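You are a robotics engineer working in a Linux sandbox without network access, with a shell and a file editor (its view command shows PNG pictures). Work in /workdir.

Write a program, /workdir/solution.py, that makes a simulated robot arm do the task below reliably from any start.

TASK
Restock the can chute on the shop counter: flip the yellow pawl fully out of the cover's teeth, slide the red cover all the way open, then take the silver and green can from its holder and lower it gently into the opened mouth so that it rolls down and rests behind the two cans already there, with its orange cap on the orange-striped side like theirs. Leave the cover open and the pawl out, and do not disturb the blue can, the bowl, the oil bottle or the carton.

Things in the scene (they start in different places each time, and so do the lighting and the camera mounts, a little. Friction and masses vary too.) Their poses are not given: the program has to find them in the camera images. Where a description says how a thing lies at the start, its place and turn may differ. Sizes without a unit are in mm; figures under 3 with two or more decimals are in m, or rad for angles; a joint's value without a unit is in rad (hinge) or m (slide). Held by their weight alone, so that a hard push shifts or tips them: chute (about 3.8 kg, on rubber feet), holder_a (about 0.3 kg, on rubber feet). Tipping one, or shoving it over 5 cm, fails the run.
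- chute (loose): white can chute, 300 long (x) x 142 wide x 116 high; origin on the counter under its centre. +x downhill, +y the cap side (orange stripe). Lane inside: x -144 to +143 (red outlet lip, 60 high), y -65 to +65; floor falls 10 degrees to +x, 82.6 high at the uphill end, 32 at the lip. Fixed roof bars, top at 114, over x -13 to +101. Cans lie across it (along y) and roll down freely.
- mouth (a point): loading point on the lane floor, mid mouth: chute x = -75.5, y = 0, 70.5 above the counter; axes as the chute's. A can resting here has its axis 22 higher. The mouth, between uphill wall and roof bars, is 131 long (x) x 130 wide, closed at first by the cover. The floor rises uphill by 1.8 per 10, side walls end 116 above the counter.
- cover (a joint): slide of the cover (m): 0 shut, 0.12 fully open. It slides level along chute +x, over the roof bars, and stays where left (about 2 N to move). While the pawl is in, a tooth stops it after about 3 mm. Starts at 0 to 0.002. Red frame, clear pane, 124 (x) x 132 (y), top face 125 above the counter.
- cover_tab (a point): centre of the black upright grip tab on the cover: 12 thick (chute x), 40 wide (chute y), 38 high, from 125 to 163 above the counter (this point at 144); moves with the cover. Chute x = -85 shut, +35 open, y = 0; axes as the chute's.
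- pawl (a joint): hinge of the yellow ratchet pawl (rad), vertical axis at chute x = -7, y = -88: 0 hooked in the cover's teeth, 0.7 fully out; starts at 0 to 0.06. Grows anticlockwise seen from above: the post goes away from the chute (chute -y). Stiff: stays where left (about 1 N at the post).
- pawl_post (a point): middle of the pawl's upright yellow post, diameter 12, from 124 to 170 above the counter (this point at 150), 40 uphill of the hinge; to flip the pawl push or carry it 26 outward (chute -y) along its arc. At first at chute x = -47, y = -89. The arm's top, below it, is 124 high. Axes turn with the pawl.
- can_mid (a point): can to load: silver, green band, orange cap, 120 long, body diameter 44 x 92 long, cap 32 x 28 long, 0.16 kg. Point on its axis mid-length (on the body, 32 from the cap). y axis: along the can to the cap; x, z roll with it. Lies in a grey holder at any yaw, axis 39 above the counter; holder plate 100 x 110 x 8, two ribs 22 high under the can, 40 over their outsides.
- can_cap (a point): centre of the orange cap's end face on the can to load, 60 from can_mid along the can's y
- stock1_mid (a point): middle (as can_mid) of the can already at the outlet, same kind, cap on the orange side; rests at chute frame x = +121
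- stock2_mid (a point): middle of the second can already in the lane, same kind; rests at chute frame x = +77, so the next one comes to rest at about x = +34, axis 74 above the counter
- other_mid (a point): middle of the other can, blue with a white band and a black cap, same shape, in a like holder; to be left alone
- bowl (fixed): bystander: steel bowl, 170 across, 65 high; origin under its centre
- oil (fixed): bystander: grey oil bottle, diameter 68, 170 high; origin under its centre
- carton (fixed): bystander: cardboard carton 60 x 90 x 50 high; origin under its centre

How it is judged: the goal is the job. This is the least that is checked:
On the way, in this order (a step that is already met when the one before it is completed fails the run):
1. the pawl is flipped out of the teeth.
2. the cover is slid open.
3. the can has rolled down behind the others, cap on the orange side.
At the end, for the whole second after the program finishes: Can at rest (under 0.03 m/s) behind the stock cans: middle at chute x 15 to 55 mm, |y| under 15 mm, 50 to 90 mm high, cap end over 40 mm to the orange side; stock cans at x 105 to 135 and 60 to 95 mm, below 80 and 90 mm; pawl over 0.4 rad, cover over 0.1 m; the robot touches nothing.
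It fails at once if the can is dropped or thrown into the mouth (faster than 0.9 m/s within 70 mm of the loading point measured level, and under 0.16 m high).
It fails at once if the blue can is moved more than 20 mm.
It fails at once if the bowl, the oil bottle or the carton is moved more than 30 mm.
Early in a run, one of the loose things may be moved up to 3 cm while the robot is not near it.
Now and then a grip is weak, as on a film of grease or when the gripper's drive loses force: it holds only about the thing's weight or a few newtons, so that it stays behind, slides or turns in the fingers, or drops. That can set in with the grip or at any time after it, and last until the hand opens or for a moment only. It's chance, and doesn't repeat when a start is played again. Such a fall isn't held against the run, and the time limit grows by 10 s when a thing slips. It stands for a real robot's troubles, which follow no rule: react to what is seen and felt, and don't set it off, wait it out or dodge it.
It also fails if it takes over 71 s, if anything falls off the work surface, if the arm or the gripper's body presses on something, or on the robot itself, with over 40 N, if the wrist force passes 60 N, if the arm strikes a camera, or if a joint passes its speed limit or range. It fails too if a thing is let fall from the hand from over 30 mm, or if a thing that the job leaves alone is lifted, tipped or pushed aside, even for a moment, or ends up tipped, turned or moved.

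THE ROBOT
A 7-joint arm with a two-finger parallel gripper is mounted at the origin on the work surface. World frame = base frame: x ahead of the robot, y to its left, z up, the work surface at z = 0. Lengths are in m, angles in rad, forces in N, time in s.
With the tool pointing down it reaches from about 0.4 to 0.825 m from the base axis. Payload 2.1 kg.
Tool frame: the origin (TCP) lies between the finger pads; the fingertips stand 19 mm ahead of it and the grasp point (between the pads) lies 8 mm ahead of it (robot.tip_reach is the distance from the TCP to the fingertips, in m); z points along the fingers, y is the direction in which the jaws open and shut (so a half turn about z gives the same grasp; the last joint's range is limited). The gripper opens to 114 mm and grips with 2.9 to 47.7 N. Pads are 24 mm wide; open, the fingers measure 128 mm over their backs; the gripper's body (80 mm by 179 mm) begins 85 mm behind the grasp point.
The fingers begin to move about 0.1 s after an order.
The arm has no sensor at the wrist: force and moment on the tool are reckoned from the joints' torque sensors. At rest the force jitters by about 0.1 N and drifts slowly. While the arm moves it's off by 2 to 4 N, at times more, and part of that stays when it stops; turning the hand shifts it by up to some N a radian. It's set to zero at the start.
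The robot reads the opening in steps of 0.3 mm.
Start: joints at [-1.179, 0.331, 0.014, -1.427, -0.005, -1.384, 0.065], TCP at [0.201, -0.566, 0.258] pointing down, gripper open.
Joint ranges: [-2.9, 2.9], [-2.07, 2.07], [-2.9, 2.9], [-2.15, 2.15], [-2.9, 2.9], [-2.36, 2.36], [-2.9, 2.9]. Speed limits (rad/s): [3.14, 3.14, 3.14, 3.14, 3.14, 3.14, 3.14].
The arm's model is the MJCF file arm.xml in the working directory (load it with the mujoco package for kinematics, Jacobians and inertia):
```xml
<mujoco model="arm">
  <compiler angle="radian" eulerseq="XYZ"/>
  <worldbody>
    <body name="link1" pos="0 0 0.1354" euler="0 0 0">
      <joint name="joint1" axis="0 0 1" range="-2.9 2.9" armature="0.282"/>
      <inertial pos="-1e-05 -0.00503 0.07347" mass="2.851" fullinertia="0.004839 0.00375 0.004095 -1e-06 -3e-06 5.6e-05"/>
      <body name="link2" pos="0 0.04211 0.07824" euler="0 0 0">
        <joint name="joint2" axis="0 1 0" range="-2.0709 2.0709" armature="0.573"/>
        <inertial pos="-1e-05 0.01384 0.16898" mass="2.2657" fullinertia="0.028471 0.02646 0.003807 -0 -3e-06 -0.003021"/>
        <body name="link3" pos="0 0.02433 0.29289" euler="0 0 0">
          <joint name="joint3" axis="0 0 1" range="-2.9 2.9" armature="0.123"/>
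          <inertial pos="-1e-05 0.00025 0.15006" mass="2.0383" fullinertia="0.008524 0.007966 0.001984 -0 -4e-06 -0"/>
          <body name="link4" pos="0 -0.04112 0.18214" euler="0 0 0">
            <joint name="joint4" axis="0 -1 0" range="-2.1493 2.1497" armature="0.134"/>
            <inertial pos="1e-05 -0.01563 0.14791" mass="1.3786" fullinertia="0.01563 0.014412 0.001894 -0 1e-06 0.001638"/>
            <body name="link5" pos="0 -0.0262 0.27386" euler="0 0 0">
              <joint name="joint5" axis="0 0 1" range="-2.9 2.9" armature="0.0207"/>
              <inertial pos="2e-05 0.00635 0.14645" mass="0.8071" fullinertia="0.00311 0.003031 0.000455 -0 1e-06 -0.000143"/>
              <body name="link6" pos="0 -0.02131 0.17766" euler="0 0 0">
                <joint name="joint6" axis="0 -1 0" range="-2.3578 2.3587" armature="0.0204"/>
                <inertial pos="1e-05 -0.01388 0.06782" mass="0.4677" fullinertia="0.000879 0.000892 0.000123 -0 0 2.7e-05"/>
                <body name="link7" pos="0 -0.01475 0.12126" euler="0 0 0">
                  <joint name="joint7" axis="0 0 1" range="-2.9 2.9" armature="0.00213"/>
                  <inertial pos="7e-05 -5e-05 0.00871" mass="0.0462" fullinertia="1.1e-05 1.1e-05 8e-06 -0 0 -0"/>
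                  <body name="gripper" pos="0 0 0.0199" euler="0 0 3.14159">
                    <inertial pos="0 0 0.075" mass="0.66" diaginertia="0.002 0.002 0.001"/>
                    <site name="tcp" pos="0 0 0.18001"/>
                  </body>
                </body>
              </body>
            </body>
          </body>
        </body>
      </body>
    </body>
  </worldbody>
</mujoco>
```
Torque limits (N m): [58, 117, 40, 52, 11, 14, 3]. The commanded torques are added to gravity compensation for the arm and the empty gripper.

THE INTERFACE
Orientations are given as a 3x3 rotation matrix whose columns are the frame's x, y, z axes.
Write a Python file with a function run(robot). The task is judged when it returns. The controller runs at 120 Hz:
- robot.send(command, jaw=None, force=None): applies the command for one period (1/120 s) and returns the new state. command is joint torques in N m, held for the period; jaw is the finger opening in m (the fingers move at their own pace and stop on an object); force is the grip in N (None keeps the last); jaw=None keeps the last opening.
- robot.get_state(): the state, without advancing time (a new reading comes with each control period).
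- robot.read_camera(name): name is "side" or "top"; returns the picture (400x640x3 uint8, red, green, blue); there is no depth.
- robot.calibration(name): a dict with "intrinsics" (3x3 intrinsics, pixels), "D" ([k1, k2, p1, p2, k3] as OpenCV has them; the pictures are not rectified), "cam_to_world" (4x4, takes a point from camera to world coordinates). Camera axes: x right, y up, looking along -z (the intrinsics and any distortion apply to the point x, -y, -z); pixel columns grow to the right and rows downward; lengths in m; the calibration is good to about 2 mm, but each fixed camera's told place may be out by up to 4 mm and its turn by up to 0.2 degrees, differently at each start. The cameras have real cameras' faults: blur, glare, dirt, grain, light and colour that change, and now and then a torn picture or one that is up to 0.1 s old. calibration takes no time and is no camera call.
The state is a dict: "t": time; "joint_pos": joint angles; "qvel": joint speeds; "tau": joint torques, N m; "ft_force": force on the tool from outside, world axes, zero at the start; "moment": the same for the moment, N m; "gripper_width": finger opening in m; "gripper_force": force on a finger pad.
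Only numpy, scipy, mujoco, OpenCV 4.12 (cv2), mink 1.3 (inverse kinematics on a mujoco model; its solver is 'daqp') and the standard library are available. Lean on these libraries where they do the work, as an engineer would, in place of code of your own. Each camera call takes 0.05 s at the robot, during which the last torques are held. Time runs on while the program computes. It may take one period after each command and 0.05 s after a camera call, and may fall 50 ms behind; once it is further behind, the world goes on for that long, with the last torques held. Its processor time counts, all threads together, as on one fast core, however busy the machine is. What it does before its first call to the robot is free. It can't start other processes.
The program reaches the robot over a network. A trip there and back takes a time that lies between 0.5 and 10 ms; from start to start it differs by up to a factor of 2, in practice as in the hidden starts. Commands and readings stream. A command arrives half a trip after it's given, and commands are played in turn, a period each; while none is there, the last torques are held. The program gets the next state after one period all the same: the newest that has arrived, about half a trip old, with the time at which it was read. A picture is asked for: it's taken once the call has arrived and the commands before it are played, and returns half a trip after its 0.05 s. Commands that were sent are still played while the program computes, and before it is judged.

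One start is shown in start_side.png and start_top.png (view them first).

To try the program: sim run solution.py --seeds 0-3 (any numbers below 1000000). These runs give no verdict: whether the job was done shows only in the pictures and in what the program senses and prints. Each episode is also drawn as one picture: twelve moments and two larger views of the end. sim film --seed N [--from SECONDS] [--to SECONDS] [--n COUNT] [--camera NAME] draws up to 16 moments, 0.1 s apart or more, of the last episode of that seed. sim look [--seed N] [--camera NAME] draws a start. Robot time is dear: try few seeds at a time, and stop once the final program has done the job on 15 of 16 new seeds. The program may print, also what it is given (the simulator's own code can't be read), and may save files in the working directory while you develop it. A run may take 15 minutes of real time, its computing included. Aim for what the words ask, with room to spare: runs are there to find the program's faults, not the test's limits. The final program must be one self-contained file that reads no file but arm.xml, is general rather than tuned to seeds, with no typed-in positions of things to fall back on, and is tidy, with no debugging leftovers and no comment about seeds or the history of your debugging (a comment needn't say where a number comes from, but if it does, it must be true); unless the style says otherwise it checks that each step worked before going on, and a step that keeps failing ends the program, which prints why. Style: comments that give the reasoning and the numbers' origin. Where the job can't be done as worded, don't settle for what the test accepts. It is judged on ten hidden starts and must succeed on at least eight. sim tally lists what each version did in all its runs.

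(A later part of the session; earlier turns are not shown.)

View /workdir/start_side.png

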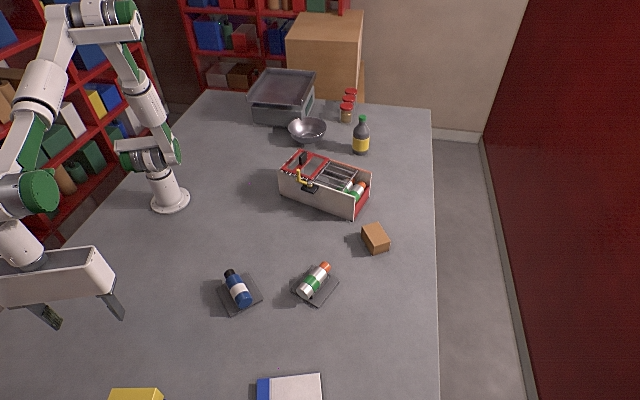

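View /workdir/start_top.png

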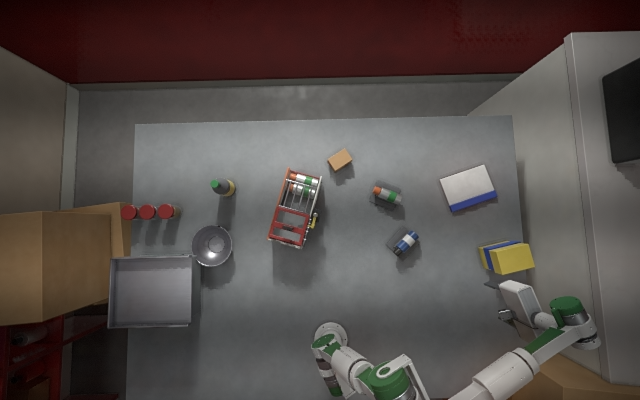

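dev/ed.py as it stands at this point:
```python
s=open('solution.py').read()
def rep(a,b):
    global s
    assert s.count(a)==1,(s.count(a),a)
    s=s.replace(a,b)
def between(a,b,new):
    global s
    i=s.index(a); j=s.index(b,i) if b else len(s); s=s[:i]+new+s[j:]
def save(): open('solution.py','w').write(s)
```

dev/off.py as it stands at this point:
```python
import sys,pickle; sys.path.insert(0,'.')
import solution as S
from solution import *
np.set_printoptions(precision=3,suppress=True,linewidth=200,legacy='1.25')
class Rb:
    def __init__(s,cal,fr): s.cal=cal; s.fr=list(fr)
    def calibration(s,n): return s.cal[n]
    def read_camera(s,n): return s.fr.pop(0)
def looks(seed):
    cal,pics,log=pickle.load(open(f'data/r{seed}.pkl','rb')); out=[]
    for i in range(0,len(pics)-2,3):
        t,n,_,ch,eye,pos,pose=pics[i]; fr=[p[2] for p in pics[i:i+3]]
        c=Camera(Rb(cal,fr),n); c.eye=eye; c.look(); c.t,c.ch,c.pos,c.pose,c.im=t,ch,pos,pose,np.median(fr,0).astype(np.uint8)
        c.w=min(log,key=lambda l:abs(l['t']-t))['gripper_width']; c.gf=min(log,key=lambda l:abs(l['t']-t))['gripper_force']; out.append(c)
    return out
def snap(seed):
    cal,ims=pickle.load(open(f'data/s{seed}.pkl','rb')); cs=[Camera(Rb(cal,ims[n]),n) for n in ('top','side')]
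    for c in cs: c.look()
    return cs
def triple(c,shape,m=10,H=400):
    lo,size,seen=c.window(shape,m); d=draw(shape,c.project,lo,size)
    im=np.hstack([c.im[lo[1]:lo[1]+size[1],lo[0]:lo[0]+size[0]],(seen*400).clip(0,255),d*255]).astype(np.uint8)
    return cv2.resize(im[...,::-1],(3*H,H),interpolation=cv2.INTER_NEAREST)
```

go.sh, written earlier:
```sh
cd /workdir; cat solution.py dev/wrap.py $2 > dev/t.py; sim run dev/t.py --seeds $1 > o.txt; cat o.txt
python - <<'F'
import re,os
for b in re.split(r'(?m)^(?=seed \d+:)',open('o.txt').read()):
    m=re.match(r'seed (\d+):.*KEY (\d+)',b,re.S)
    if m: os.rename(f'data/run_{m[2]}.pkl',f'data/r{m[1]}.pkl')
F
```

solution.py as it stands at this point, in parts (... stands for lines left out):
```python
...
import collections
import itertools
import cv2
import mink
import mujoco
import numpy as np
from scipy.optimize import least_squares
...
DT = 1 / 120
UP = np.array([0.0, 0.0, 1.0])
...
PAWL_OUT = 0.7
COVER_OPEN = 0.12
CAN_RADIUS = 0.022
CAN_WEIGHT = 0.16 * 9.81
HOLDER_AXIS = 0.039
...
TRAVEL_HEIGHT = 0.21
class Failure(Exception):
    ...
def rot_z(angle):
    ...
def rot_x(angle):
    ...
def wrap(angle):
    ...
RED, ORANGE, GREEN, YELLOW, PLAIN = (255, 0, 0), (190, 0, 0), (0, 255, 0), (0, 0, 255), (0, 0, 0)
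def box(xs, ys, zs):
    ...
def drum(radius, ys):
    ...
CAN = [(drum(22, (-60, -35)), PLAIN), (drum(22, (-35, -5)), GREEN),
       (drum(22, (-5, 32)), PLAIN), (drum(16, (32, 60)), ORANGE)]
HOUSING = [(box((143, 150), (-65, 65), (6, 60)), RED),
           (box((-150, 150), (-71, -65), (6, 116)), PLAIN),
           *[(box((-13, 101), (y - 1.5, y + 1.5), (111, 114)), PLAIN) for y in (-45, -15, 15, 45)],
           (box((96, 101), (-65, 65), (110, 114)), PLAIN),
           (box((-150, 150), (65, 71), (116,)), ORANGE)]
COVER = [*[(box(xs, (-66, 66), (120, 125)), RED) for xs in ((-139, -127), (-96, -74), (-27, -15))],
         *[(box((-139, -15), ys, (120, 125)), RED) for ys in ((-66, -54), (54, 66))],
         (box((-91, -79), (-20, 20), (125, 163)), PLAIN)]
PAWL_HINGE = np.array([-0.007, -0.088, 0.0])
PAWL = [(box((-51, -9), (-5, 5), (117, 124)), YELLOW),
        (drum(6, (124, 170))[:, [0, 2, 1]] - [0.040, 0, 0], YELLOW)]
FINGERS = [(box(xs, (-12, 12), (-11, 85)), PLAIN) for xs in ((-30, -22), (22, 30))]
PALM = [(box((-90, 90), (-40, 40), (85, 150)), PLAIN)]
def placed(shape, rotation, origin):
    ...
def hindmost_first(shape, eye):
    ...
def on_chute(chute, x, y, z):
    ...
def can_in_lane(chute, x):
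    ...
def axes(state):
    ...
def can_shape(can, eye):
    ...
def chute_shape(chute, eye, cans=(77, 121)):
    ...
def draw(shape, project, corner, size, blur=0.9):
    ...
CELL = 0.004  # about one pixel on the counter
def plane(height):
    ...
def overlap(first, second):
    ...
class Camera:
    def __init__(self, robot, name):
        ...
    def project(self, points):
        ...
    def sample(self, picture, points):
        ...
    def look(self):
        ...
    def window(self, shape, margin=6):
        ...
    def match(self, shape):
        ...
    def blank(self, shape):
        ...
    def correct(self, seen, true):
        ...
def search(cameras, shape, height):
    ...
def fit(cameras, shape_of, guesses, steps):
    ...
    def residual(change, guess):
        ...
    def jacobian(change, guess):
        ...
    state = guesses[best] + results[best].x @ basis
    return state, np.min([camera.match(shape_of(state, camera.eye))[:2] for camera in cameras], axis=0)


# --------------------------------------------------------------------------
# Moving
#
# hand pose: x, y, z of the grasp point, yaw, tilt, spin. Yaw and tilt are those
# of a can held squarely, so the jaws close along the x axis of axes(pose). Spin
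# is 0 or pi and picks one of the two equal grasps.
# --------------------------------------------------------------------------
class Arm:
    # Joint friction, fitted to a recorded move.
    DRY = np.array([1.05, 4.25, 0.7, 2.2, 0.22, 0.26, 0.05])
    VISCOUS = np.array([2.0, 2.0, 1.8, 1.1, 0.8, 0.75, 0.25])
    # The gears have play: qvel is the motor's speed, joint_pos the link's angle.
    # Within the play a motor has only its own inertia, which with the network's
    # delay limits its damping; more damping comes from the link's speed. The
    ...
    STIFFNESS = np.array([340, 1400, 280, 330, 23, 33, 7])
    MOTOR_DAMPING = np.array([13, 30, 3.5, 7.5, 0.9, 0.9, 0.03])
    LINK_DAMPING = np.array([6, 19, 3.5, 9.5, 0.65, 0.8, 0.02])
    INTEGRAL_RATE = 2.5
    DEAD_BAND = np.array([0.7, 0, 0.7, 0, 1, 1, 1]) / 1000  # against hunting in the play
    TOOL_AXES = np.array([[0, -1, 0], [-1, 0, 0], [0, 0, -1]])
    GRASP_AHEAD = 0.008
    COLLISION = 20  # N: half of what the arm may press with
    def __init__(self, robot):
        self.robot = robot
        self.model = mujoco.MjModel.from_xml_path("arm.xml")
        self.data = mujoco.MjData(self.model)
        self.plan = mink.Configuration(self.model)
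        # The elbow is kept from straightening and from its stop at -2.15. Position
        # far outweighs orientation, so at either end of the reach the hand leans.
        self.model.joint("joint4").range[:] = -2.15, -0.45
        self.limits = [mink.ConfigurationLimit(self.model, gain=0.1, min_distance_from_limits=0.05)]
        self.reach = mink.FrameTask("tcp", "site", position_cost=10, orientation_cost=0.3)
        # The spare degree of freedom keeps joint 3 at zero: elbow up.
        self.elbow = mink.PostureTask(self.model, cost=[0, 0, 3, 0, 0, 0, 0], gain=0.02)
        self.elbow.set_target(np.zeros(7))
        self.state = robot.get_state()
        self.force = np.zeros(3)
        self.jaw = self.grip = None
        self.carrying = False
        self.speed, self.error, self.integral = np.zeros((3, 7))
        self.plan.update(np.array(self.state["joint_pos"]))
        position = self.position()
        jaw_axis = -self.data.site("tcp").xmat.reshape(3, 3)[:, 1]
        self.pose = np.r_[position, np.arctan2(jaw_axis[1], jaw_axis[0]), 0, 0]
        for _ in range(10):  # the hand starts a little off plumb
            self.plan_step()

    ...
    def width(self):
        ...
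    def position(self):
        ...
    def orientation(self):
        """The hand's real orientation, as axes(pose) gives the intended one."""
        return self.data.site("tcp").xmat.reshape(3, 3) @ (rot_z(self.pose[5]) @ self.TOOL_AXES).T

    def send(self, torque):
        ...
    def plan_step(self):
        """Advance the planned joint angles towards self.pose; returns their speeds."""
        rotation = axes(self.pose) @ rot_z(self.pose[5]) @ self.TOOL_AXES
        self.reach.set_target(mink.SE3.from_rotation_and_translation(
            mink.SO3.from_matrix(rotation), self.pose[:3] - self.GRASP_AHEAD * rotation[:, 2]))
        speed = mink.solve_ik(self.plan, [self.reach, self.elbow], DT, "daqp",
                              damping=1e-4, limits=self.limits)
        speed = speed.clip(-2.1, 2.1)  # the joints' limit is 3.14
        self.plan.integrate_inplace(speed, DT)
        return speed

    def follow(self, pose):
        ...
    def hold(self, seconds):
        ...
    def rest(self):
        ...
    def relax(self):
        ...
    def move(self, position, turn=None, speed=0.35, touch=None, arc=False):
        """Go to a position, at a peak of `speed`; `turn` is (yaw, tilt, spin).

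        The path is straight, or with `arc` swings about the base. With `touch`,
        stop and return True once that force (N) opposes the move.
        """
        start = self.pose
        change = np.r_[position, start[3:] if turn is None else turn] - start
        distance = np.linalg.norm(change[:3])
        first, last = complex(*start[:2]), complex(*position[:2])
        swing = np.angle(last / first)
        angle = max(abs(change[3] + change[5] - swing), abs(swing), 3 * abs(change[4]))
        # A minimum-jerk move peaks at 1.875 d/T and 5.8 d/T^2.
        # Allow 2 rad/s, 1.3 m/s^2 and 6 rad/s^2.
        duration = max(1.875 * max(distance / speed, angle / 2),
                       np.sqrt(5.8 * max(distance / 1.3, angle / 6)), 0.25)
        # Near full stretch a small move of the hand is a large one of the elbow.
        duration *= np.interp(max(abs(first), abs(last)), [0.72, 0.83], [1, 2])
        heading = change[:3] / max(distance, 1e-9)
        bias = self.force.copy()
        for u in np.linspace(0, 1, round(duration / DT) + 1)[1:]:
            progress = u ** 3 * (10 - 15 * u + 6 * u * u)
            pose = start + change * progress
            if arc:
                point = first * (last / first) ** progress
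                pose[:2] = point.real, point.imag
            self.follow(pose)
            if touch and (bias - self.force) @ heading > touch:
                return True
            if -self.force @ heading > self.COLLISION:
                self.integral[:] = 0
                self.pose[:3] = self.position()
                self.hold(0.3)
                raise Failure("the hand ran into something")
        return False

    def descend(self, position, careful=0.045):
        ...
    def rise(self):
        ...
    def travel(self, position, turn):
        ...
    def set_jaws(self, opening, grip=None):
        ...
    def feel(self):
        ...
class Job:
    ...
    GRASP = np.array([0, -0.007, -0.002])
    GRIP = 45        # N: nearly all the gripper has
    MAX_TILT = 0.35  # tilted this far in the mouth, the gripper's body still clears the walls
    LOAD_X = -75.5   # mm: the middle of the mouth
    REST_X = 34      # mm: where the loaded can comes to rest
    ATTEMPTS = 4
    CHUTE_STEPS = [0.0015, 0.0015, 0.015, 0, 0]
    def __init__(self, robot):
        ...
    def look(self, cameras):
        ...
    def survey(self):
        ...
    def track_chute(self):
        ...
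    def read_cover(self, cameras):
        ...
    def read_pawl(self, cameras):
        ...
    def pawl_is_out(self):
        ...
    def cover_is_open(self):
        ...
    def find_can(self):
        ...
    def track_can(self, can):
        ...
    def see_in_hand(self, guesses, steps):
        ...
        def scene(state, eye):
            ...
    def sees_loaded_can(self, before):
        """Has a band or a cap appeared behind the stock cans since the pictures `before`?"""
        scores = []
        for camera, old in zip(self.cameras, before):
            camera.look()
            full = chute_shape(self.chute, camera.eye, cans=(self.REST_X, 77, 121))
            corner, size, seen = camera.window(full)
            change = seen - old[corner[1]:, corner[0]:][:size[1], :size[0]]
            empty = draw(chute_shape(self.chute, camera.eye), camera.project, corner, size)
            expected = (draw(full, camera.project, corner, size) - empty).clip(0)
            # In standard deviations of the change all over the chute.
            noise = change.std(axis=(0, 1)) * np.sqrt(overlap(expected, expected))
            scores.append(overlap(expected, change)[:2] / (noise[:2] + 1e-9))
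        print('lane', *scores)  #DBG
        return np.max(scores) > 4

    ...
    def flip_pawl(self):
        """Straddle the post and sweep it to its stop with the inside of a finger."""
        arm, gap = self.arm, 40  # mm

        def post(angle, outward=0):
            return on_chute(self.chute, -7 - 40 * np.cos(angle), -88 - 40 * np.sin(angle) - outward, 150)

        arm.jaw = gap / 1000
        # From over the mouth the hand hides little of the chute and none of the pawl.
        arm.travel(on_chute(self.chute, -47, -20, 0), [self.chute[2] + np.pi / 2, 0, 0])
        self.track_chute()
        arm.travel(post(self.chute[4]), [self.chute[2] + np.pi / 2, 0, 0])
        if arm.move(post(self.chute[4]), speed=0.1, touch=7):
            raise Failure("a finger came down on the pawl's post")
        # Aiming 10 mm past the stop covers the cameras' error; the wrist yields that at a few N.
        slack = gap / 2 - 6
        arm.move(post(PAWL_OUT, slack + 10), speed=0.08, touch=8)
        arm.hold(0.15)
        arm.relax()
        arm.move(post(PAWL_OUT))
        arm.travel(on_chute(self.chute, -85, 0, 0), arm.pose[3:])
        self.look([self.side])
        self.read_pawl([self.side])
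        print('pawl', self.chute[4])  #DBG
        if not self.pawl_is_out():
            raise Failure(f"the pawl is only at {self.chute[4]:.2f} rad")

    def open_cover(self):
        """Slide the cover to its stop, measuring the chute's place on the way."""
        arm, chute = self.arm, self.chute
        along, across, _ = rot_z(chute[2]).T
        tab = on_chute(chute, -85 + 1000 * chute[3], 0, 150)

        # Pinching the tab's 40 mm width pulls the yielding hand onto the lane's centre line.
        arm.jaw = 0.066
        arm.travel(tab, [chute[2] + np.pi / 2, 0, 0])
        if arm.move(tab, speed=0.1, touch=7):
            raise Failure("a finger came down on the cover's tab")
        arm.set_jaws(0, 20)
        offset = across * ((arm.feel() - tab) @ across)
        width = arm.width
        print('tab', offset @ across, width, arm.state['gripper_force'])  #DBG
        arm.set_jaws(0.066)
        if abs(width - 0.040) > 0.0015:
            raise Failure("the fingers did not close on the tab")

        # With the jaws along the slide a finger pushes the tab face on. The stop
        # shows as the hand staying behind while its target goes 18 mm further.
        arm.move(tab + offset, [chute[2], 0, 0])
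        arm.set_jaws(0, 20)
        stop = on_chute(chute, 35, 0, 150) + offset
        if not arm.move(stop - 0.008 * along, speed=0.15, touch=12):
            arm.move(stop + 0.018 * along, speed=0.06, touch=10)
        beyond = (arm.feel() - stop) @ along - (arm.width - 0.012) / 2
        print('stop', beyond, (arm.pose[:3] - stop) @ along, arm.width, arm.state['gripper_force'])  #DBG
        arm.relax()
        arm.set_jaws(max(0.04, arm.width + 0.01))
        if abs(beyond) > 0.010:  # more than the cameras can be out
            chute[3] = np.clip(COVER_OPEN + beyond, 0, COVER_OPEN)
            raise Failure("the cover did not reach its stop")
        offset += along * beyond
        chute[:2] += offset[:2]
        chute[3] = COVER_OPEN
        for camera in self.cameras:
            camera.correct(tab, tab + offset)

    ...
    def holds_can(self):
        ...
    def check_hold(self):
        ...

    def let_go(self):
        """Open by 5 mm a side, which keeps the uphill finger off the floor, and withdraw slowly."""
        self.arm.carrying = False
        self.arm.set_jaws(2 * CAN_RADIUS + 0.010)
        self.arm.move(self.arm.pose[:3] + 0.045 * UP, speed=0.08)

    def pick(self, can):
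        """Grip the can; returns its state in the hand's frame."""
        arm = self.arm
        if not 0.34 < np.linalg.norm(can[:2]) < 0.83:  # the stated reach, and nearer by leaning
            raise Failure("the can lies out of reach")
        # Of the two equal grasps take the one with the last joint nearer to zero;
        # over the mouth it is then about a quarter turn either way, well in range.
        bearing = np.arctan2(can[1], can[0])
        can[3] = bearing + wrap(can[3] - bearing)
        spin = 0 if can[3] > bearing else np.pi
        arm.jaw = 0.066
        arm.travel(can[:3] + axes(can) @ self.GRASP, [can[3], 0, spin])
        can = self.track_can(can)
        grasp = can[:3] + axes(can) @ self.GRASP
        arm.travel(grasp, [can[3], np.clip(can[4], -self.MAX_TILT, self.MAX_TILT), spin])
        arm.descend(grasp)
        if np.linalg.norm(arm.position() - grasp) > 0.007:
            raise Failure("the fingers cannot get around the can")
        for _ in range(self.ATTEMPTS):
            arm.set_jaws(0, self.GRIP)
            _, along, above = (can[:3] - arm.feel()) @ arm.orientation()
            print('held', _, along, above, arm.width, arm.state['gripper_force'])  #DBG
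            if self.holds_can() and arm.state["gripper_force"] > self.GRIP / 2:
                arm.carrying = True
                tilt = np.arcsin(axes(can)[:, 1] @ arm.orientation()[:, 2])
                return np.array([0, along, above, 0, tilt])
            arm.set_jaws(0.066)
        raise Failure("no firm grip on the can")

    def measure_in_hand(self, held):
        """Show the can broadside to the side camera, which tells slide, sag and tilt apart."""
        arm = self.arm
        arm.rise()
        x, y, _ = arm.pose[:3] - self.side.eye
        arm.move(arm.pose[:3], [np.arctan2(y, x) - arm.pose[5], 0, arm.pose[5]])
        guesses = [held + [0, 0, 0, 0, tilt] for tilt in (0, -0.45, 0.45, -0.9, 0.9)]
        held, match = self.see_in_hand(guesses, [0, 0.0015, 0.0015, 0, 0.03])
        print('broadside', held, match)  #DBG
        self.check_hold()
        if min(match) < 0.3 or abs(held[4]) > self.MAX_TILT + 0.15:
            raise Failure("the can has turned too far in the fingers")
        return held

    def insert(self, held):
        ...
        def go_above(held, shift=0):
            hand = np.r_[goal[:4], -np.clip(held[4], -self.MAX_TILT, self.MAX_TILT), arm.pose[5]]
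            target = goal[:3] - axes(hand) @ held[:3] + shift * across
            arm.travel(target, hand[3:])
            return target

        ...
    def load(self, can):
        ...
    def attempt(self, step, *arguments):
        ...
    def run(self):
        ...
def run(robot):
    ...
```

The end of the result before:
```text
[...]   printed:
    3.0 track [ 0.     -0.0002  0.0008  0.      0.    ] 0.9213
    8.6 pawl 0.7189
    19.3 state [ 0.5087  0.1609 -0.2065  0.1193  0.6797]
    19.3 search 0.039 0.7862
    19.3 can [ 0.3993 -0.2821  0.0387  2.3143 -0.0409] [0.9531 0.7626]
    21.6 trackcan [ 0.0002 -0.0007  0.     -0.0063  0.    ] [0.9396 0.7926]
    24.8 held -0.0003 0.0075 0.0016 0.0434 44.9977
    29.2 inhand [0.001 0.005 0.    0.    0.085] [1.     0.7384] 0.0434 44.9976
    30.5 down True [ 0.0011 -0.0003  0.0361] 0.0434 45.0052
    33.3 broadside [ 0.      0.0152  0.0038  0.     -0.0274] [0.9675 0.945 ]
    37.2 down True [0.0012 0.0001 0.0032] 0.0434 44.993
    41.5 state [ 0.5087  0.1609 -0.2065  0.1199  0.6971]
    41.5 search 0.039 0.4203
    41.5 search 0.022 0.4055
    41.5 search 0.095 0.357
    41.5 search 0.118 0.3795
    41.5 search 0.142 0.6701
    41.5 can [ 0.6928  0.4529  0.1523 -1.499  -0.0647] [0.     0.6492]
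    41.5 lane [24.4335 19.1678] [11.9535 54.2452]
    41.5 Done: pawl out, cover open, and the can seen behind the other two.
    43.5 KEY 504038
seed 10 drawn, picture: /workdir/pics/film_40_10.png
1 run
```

```bash
cd /workdir; cp $(sim film --seed 8 --from 35.8 --to 37.0 --n 4 | awk '{print $2}') z.png; python - <<'E'
import sys; sys.path.insert(0,'dev')
from ed import *
rep('''def wrap(''','''def rot_y(angle):
    c, s = np.cos(angle), np.sin(angle)
    return np.array([[c, 0, s], [0, 1, 0], [-s, 0, c]])


def wrap(''')
between('# hand pose:','class Arm:','''# hand pose: x, y, z of the grasp point, yaw, tilt, spin, roll. Yaw and tilt are
# those of a can held squarely. Spin is 0 or pi and picks one of the two equal
# grasps. Roll leans the hand about that can's axis.
# --------------------------------------------------------------------------
def turned(yaw, tilt=0, spin=0, roll=0):
    """The angles of a hand pose."""
    return [yaw, tilt, spin, roll]


def hand_axes(pose):
    """The hand's frame: the jaws close along x, and z runs up the fingers."""
    return axes(pose) @ rot_y(pose[6])


''')
rep("np.arctan2(jaw_axis[1], jaw_axis[0]), 0, 0]","turned(np.arctan2(jaw_axis[1], jaw_axis[0]))]")
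rep("as axes(pose) gives","as hand_axes gives")
rep("rotation = axes(self.pose) @","rotation = hand_axes(self.pose) @")
rep("`turn` is (yaw, tilt, spin).","`turn` holds the pose's new angles.")
rep("3 * abs(change[4]))","3 * np.hypot(change[4], change[6]))")
import ed
ed.s=ed.s.replace("[self.chute[2] + np.pi / 2, 0, 0]","turned(self.chute[2] + np.pi / 2)")
rep("[chute[2] + np.pi / 2, 0, 0]","turned(chute[2] + np.pi / 2)")
rep("[chute[2], 0, 0]","turned(chute[2])")
rep("self.GRASP, [can[3], 0, spin])","self.GRASP, turned(can[3], spin=spin))")
rep('''        grasp = can[:3] + axes(can) @ self.GRASP
        arm.travel(grasp, [can[3], np.clip(can[4], -self.MAX_TILT, self.MAX_TILT), spin])
        arm.descend(grasp)
        if np.linalg.norm(arm.position() - grasp) > 0.007:''','''        grasp = self.grasp_pose(can, spin)
        print('grasp', grasp)  #DBG
        arm.travel(grasp, grasp[3:])
        arm.descend(grasp[:3])
        if np.linalg.norm(arm.position() - grasp[:3]) > 0.007:''')
rep("[np.arctan2(y, x) - arm.pose[5], 0, arm.pose[5]]","turned(np.arctan2(y, x) - arm.pose[5], spin=arm.pose[5])")
rep('''            hand = np.r_[goal[:4], -np.clip(held[4], -self.MAX_TILT, self.MAX_TILT), arm.pose[5]]
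''','''            tilt = -np.clip(held[4], -self.MAX_TILT, self.MAX_TILT)
            hand = np.r_[goal[:3], turned(goal[3], tilt, arm.pose[5])]
''')
rep('''    def pick(self''','''    def grasp_pose(self, can, spin):
        """The squarest grasp that keeps the gripper's body 10 mm clear of the chute.

        A can that has fallen beside the chute needs the hand to lean away.
        """
        top = [(x, y, 120) for x in range(-150, 151, 15) for y in (-71, -35, 0, 35, 71)]
        post = [(-38 + dx, -114 + dy, z) for dx in (-6, 6) for dy in (-6, 6) for z in (120, 145, 170)]
        obstacles = np.array([on_chute(self.chute, *point) for point in top + post])
        place = can[:3] + axes(can) @ self.GRASP
        square = np.clip(can[4], -self.MAX_TILT, self.MAX_TILT)

        def merit(pose):
            x, y, z = ((obstacles - place) @ hand_axes(pose)).T
            clearance = np.max([abs(x) - 0.09, abs(y) - 0.04, 0.085 - z], axis=0).min()
            return min(clearance, 0.010) - 0.01 * (abs(pose[4] - square) + abs(pose[6]))

        # Rolled by more than 0.25, the lower fingertip would meet the counter.
        return max((np.r_[place, turned(can[3], tilt, spin, roll)]
                    for tilt in [square, *np.linspace(-self.MAX_TILT, self.MAX_TILT, 7)]
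                    for roll in np.linspace(-0.25, 0.25, 5)), key=merit)

    def pick(self''')
rep('''            change = seen - old[corner[1]:, corner[0]:][:size[1], :size[0]]
''','''            old = old[corner[1]:, corner[0]:][:size[1], :size[0]]
            change = seen - old * overlap(seen, old) / overlap(old, old)  # the light may have changed
            change -= change.mean(axis=(0, 1))
''')
save()
E
OMP_NUM_THREADS=1 python - <<'E'
import sys; sys.path.insert(0,'dev')
from off import *
for s in range(11):
    L=looks(s); sv=[(L[i],L[i+1]) for i in range(len(L)-1) if L[i].name=='top' and L[i].ch is not None and L[i].ch[3]>.1]
    for a,b in [(0,k) for k in range(1,len(sv))][-3 if s==8 else -1:]+([(-2,-1)] if len(sv)>2 else []):
        j=Job.__new__(Job); j.cameras=sv[b]; j.chute=sv[b][0].ch
        for c in j.cameras: c.look=lambda:0
        print(s,'no change' if a<0 or s in (1,8) else 'LOADED   ',end=' '); j.sees_loaded_can([c.colours for c in sv[a]])
E
```

View /workdir/z.png

```text
0 LOADED    lane [23.565  5.313] [15.701 63.038]
1 no change lane [ 1.047 -1.008] [ 1.419 -0.995]
2 LOADED    lane [12.391  7.514] [29.685 33.863]
2 no change lane [6.678 1.105] [-0.906 -3.08 ]
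3 LOADED    lane [23.163 36.776] [16.095  1.314]
3 no change lane [-1.098  2.292] [1.585 0.501]
4 LOADED    lane [31.098 49.271] [14.302 33.054]
4 no change lane [-1.604 -5.813] [0.911 0.731]
5 LOADED    lane [18.993 37.966] [30.199 34.08 ]
5 no change lane [ 1.638 -0.834] [2.698 2.299]
6 LOADED    lane [ 8.806 18.728] [ 7.528 42.393]
6 no change lane [0.446 5.41 ] [0.103 4.551]
7 LOADED    lane [24.113 43.134] [13.456 26.551]
7 no change lane [1.835 0.324] [ 2.333 -2.056]
8 no change lane [-0.047  1.372] [-0.49   0.319]
8 no change lane [ 2.142 -0.235] [-2.765  0.701]
8 no change lane [-0.417  0.277] [-3.505 -0.078]
8 no change lane [-3.268  0.97 ] [-0.711 -0.849]
9 LOADED    lane [10.756  9.169] [10.402  8.125]
9 no change lane [ 3.037 -0.804] [ 0.979 -0.382]
10 LOADED    lane [22.386 18.602] [15.635 55.4  ]
10 no change lane [ 3.13  -0.961] [2.25  2.449]
```

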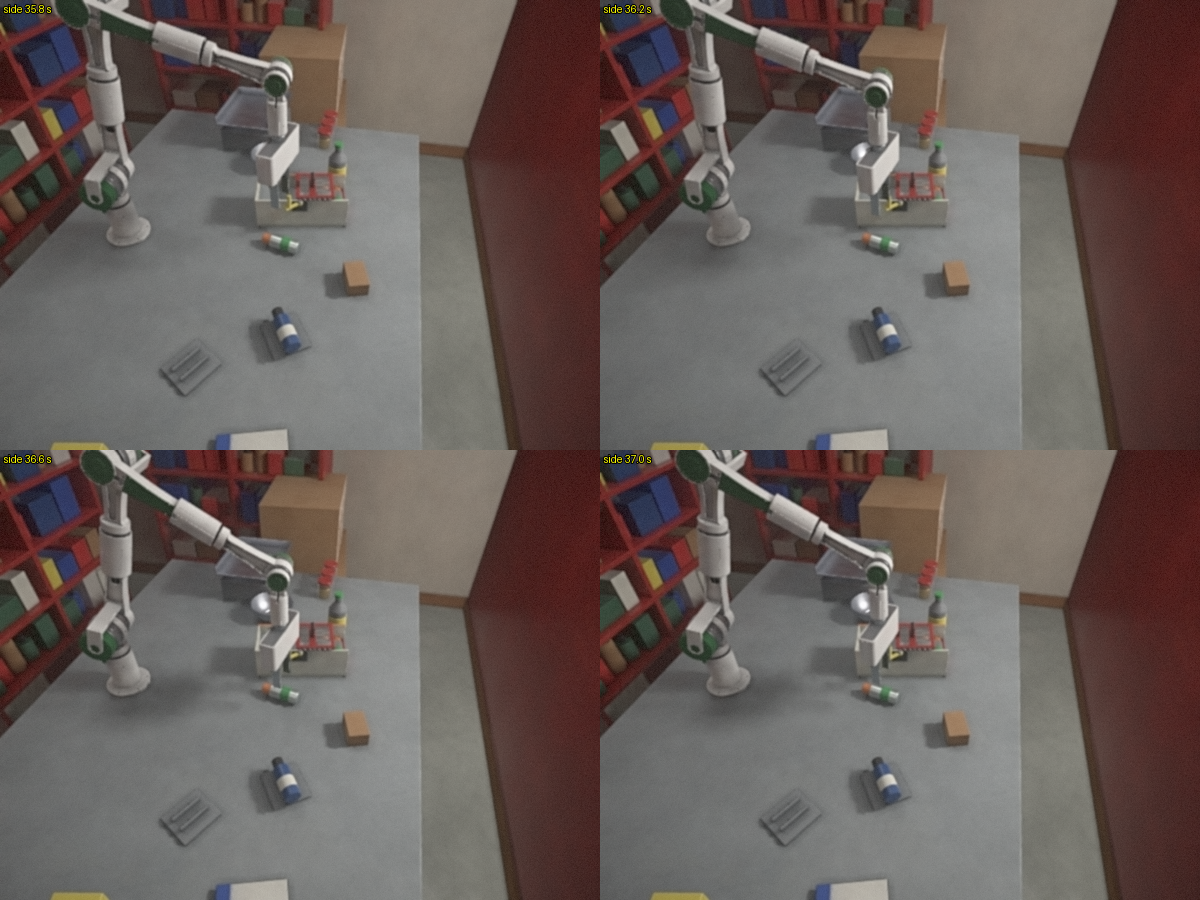

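```bash
cd /workdir; python - <<'E'
import sys; sys.path.insert(0,'dev')
from ed import *
rep("        return np.max(scores) > 4","        # In sample pictures the sum stayed under 11 with no new can and over 38 with one.\n        return np.sum(scores) > 22")
save()
E
for T in 0.6 2.0; do cat > dev/f_drop$T.py <<E
def _fault(s,a,jaw,force):
    if a.carrying and not hasattr(s,'t0'): s.t0=s.t
    if hasattr(s,'t0') and $T<s.t-s.t0<$T+.2: return .047,force
    return jaw,force
E
done
for x in "8 table" "11 drop0.6" "12 drop2.0"; do set -- $x; bash dev/go.sh $1 dev/f_$2.py | grep -v -e ' survey ' -e ' tab ' -e ' stop ' -e search; done
```

```text
seed 8: stopped at 25.91 s: the program stopped with an error, or used up its computing time (25.91 s, 1.43 s of it while the program computed)
  peaks (forces smoothed over 0.04 s; joint_speed as a share of its limit): {'wrist_N': 9.95, 'joint_speed': 0.67}
  printed:
    Traceback (most recent call last):
      File "/workdir/dev/t.py", line 921, in run
        try: _run(r)
             ~~~~^^^
      File "/workdir/dev/t.py", line 896, in run
        print(f"Done: {job.run()}.")
                       ~~~~~~~^^
      File "/workdir/dev/t.py", line 890, in run
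        self.attempt(self.load, can)
        ~~~~~~~~~~~~^^^^^^^^^^^^^^^^
      File "/workdir/dev/t.py", line 864, in attempt
        step(*arguments)
        ~~~~^^^^^^^^^^^^
      File "/workdir/dev/t.py", line 847, in load
        self.insert(held)
        ~~~~~~~~~~~^^^^^^
      File "/workdir/dev/t.py", line 929, in _insert
        a.travel(p,[s.chute[2]+(1.2 if a.pose[5]==0 else -1.2),0,a.pose[5]]); print('put',a.descend(p),a.position()); s.let_go(); raise Failure('TEST on counter')
        ~~~~~~~~^^^^^^^^^^^^^^^^^^^^^^^^^^^^^^^^^^^^^^^^^^^^^^^^^^^^^^^^^^^^
      File "/workdir/dev/t.py", line 471, in travel
        self.move([*position[:2], max(position[2], TRAVEL_HEIGHT)], turn, speed=0.75, arc=True)
        ~~~~~~~~~^^^^^^^^^^^^^^^^^^^^^^^^^^^^^^^^^^^^^^^^^^^^^^^^^^^^^^^^^^^^^^^^^^^^^^^^^^^^^^
      File "/workdir/dev/t.py", line 429, in move
        change = np.r_[position, start[3:] if turn is None else turn] - start
                 ~~~~~~~~~~~~~~~~~~~~~~~~~~~~~~~~~~~~~~~~~~~~~~~~~~~~~^~~~~~~
    ValueError: operands could not be broadcast together with shapes (6,) (7,) 
    3.1 track [-0.     -0.     -0.0031  0.      0.    ] 0.9028
    8.6 pawl 0.7262
    19.5 state [0.5438 0.2135 0.2073 0.1197 0.7191]
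    19.5 can [ 0.3964 -0.4051  0.04   -0.5158 -0.051 ] [0.976  0.9568]
    21.8 trackcan [-0.0004  0.0004  0.     -0.0091  0.    ] [0.9732 0.968 ]
    21.8 grasp [ 0.393  -0.4103  0.037  -0.528   0.      0.      0.    ]
    25.0 held 0.0004 0.0061 0.0014 0.0434 44.9676
    25.9 KEY 497783
seed 8 drawn, picture: /workdir/pics/film_41_8.png
1 run
seed 11: ran (49.38 s, 3.52 s of it while the program computed)
  peaks (forces smoothed over 0.04 s; joint_speed as a share of its limit): {'wrist_N': 12.16, 'joint_speed': 0.72}
  printed:
    2.8 track [ 0.     -0.0002  0.002   0.      0.    ] 0.9235
    8.5 pawl 0.7321
    18.9 state [ 0.5234  0.0456 -0.2799  0.1205  0.7152]
    18.9 can [ 0.4249 -0.2988  0.0395  1.5335 -0.0196] [0.9621 0.922 ]
    21.2 trackcan [ 0.0002 -0.0001  0.      0.0071  0.    ] [0.9765 0.9603]
    21.2 grasp [ 0.4316 -0.2989  0.037   1.5374  0.      0.      0.    ]
    24.4 held -0.0008 0.0077 0.0015 0.0434 44.9998
    27.9 inhand [-0.0179  0.0237  0.      0.      0.5524] [1.     0.0076] 0.0006 0.0
    28.5 load failed: the can slipped out of the fingers
    30.6 state [ 0.5234  0.0456 -0.2799  0.1198  0.711 ]
    30.6 can [ 0.4335 -0.2977  0.0387  1.5594 -0.0123] [0.9625 0.919 ]
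    32.9 trackcan [ 0.0004 -0.0002  0.     -0.0078  0.    ] [0.9737 0.9535]
    32.9 grasp [ 0.4404 -0.2977  0.037   1.5625  0.      0.      0.    ]
    36.0 held -0.0005 0.008 0.0015 0.0434 44.9635
    39.6 inhand [-0.     -0.0004  0.      0.      0.0152] [1.    0.908] 0.0434 44.961
    41.7 down False [0.0001 0.0003 0.    ] 0.0434 44.9606
    45.8 state [ 0.5234  0.0456 -0.2799  0.12    0.7181]
    45.8 can [0.6342 0.4006 0.1584 1.9206 0.0048] [0.0023 0.6813]
    45.8 lane [11.1143 16.4328] [32.6053 56.2422]
    45.8 Done: pawl out, cover open, and the can seen behind the other two.
    47.7 KEY 475364
seed 11 drawn, picture: /workdir/pics/film_42_11.png
1 run
seed 12: ran (33.48 s, 2.81 s of it while the program computed)
  peaks (forces smoothed over 0.04 s; joint_speed as a share of its limit): {'wrist_N': 9.17, 'joint_speed': 0.7}
  printed:
    2.9 track [0.0001 0.0001 0.0018 0.     0.    ] 0.917
    8.4 pawl 0.7448
    19.1 state [ 0.5836  0.0928 -0.1823  0.1203  0.6896]
    19.1 can [ 0.6555 -0.2369  0.0371 -0.1968 -0.0397] [0.9746 0.9365]
    21.7 trackcan [ 0.0004 -0.0005  0.     -0.0053  0.    ] [0.9651 0.9523]
    21.7 grasp [ 0.6541 -0.2438  0.037  -0.1991  0.      0.      0.    ]
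    24.8 held 0.0013 0.0064 0.0014 0.0434 44.9831
    27.3 inhand [-0.0236  0.0444  0.      0.      0.9777] [1.    0.082] 0.0377 0.0
    27.8 load failed: the can slipped out of the fingers
    29.9 state [ 0.5836  0.0928 -0.1823  0.12    0.6902]
    29.9 can [0.606  0.3933 0.1611 1.9396 0.1271] [0.0015 0.733 ]
    29.9 lane [19.4263 45.7837] [42.257  67.4213]
    29.9 Done: pawl out, cover open, and the can seen behind the other two.
    32.0 KEY 486845
seed 12 drawn, picture: /workdir/pics/film_43_12.png
1 run
```

```bash
cd /workdir; sed -i 's/0,a.pose\[5\]\])/0,a.pose[5],0])/' dev/f_table.py; sed 's/2\.0/1.55/g' dev/f_drop2.0.py | sed 's/\.047/.052/' > dev/f_drop1.55.py
for x in "8 table" "13-14 drop1.55"; do set -- $x; bash dev/go.sh $1 dev/f_$2.py | grep -v -e ' survey ' -e ' tab ' -e ' stop ' -e search -e ' pawl ' -e ' track '; done
```

```text
seed 8: ran (54.43 s, 3.3 s of it while the program computed)
  peaks (forces smoothed over 0.04 s; joint_speed as a share of its limit): {'wrist_N': 10.75, 'joint_speed': 0.68}
  printed:
    19.4 state [0.5438 0.2135 0.2073 0.1197 0.7143]
    19.4 can [ 0.3964 -0.4048  0.0392 -0.5188 -0.0403] [0.9756 0.9542]
    21.6 trackcan [-0.0004  0.0004  0.     -0.0063  0.    ] [0.9722 0.9657]
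    21.6 grasp [ 0.393  -0.4103  0.037  -0.5296  0.      0.      0.    ]
    24.9 held 0.0004 0.0057 0.0014 0.044 3.2792
    26.0 held 0.0004 0.0064 0.0014 0.0434 44.9962
    29.6 put True [0.5411 0.0331 0.0657]
    31.1 load failed: TEST on counter
    33.7 state [0.5438 0.2135 0.2073 0.1197 0.6634]
    33.7 can [ 0.5227  0.036   0.022   1.4075 -0.0221] [0.9546 0.9388]
    36.4 trackcan [ 0.0006  0.0005  0.     -0.0054  0.    ] [0.9478 0.9169]
    36.4 grasp [ 0.5292  0.0349  0.02    1.4134  0.35    0.     -0.25  ]
    40.6 held 0.0017 0.007 -0.0016 0.0437 18.6144
    41.8 held 0.0026 0.0072 -0.0012 0.0434 45.8402
    44.4 inhand [-0.     -0.0049  0.      0.     -0.1082] [1.    0.938] 0.0434 44.9974
    46.5 down False [ 0.0002 -0.0004  0.    ] 0.0434 44.9974
    50.8 state [0.5438 0.2135 0.2073 0.1196 0.6584]
    50.8 can [0.6133 0.4116 0.1552 2.2043 0.0138] [0.0036 0.7042]
    50.8 lane [26.2604 35.5884] [ 9.0494 -0.3817]
    52.9 KEY 497783
seed 8 drawn, picture: /workdir/pics/film_44_8.png
1 run
seed 13: ran (53.98 s, 3.26 s of it while the program computed)
  peaks (forces smoothed over 0.04 s; joint_speed as a share of its limit): {'wrist_N': 12.93, 'joint_speed': 0.71}
  printed:
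    19.3 state [ 0.4868  0.1955 -0.1301  0.12    0.7125]
    19.3 can [ 0.5508 -0.2967  0.0387 -0.4905 -0.0529] [0.9682 0.9441]
    21.8 trackcan [-0.0002 -0.0004  0.      0.0117  0.    ] [0.9769 0.9363]
    21.8 grasp [ 0.5477 -0.3025  0.037  -0.4981  0.      3.1416  0.    ]
    25.0 held 0.0013 0.0071 0.0014 0.0434 44.9915
    27.6 inhand [-0.0371  0.0245  0.      0.      0.9055] [1.     0.0954] 0.0006 0.0
    28.2 load failed: the can slipped out of the fingers
    30.4 state [ 0.4868  0.1955 -0.1301  0.12    0.7132]
    30.4 can [ 0.7578 -0.0181  0.0206  2.8566  0.0385] [0.861 0.947]
    34.0 trackcan [ 0.002  -0.0008  0.      0.0125  0.    ] [0.8586 0.9576]
    34.0 grasp [ 0.7598 -0.0114  0.02    2.8577  0.      0.      0.    ]
    38.2 held 0.0004 0.0078 0.0009 0.0434 44.9998
    44.2 inhand [ 0.001  -0.0035  0.      0.      0.0027] [0.9544 0.9262] 0.0434 44.9998
    46.3 down False [ 0.0002  0.0004 -0.0001] 0.0434 44.9999
    50.5 state [ 0.4868  0.1955 -0.1301  0.12    0.7142]
    50.5 can [0.6015 0.4637 0.1497 1.1761 0.9233] [0.0104 0.3081]
    50.5 lane [13.6042  9.111 ] [16.1236 30.7107]
    52.4 KEY 502397
seed 14: ran (39.13 s, 6.23 s of it while the program computed)
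  peaks (forces smoothed over 0.04 s; joint_speed as a share of its limit): {'wrist_N': 10.91, 'joint_speed': 0.64}
  printed:
    19.0 state [0.524  0.109  0.2632 0.12   0.7237]
    19.0 can [ 0.4786 -0.2716  0.0377  0.3187 -0.0554] [0.9184 0.9326]
    21.4 trackcan [-0.0001 -0.0004  0.     -0.0033  0.    ] [0.9188 0.9508]
    21.4 grasp [ 0.4808 -0.2777  0.037   0.3172  0.      0.      0.    ]
    24.6 held 0.0013 0.0063 0.0014 0.0434 44.8631
    27.0 inhand [0.0008 0.004  0.     0.     0.0889] [0.     0.0283] 0.0006 0.0
    27.6 load failed: the can slipped out of the fingers
    29.5 state [0.524  0.109  0.2632 0.12   0.7153]
    29.5 can [ 0.4686  0.1252  0.0939 -1.5623  0.0014] [0.0019 0.9597]
    29.5 can [ 0.4681  0.1257  0.0932 -1.5448 -0.0154] [0.002  0.9603]
    29.5 can [0.6868 0.4779 0.1596 2.1258 0.1348] [0.007  0.7128]
    29.5 lane [-2.4124 -0.9236] [-1.3182 -0.7642]
    29.5 load failed: the can is nowhere to be seen
    31.5 state [0.524  0.109  0.2632 0.12   0.716 ]
    31.5 can [ 0.4684  0.1258  0.0935 -1.5371 -0.0044] [0.0024 0.959 ]
    31.5 can [ 0.4686  0.1256  0.0941 -1.5431  0.0048] [0.0025 0.9584]
    31.5 can [0.6873 0.4829 0.1554 2.0259 0.0805] [0.0067 0.7037]
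    31.5 lane [-1.2181 -0.9341] [-1.5819 -0.7747]
    31.5 load failed: the can is nowhere to be seen
    33.5 state [0.524  0.109  0.2632 0.12   0.7248]
    33.5 can [ 0.4683  0.1257  0.0937 -1.5376 -0.0076] [0.0039 0.957 ]
    33.5 can [ 0.4658  0.1269  0.092  -1.4725 -0.0948] [0.003 0.957]
    33.5 can [0.6864 0.4795 0.1594 2.0744 0.1328] [0.0095 0.7068]
    33.5 lane [-2.0757 -0.9054] [-0.4138 -0.7769]
    33.5 load failed: the can is nowhere to be seen
    35.5 state [0.524  0.109  0.2632 0.12   0.7246]
    35.5 can [ 0.4683  0.1257  0.0938 -1.5388 -0.0084] [0.0014 0.9571]
    35.5 can [ 0.4678  0.1261  0.093  -1.5254 -0.0247] [0.0014 0.9584]
    35.5 can [0.6865 0.4815 0.1584 2.0278 0.135 ] [0.0069 0.7057]
    35.5 lane [-3.8884 -0.7927] [ 0.6062 -0.7419]
    35.5 Stopped: load keeps failing: the can is nowhere to be seen.
    37.6 KEY 498760
seed 13 drawn, picture: /workdir/pics/film_46_13.png
seed 14 drawn, picture: /workdir/pics/film_46_14.png
2 run
```

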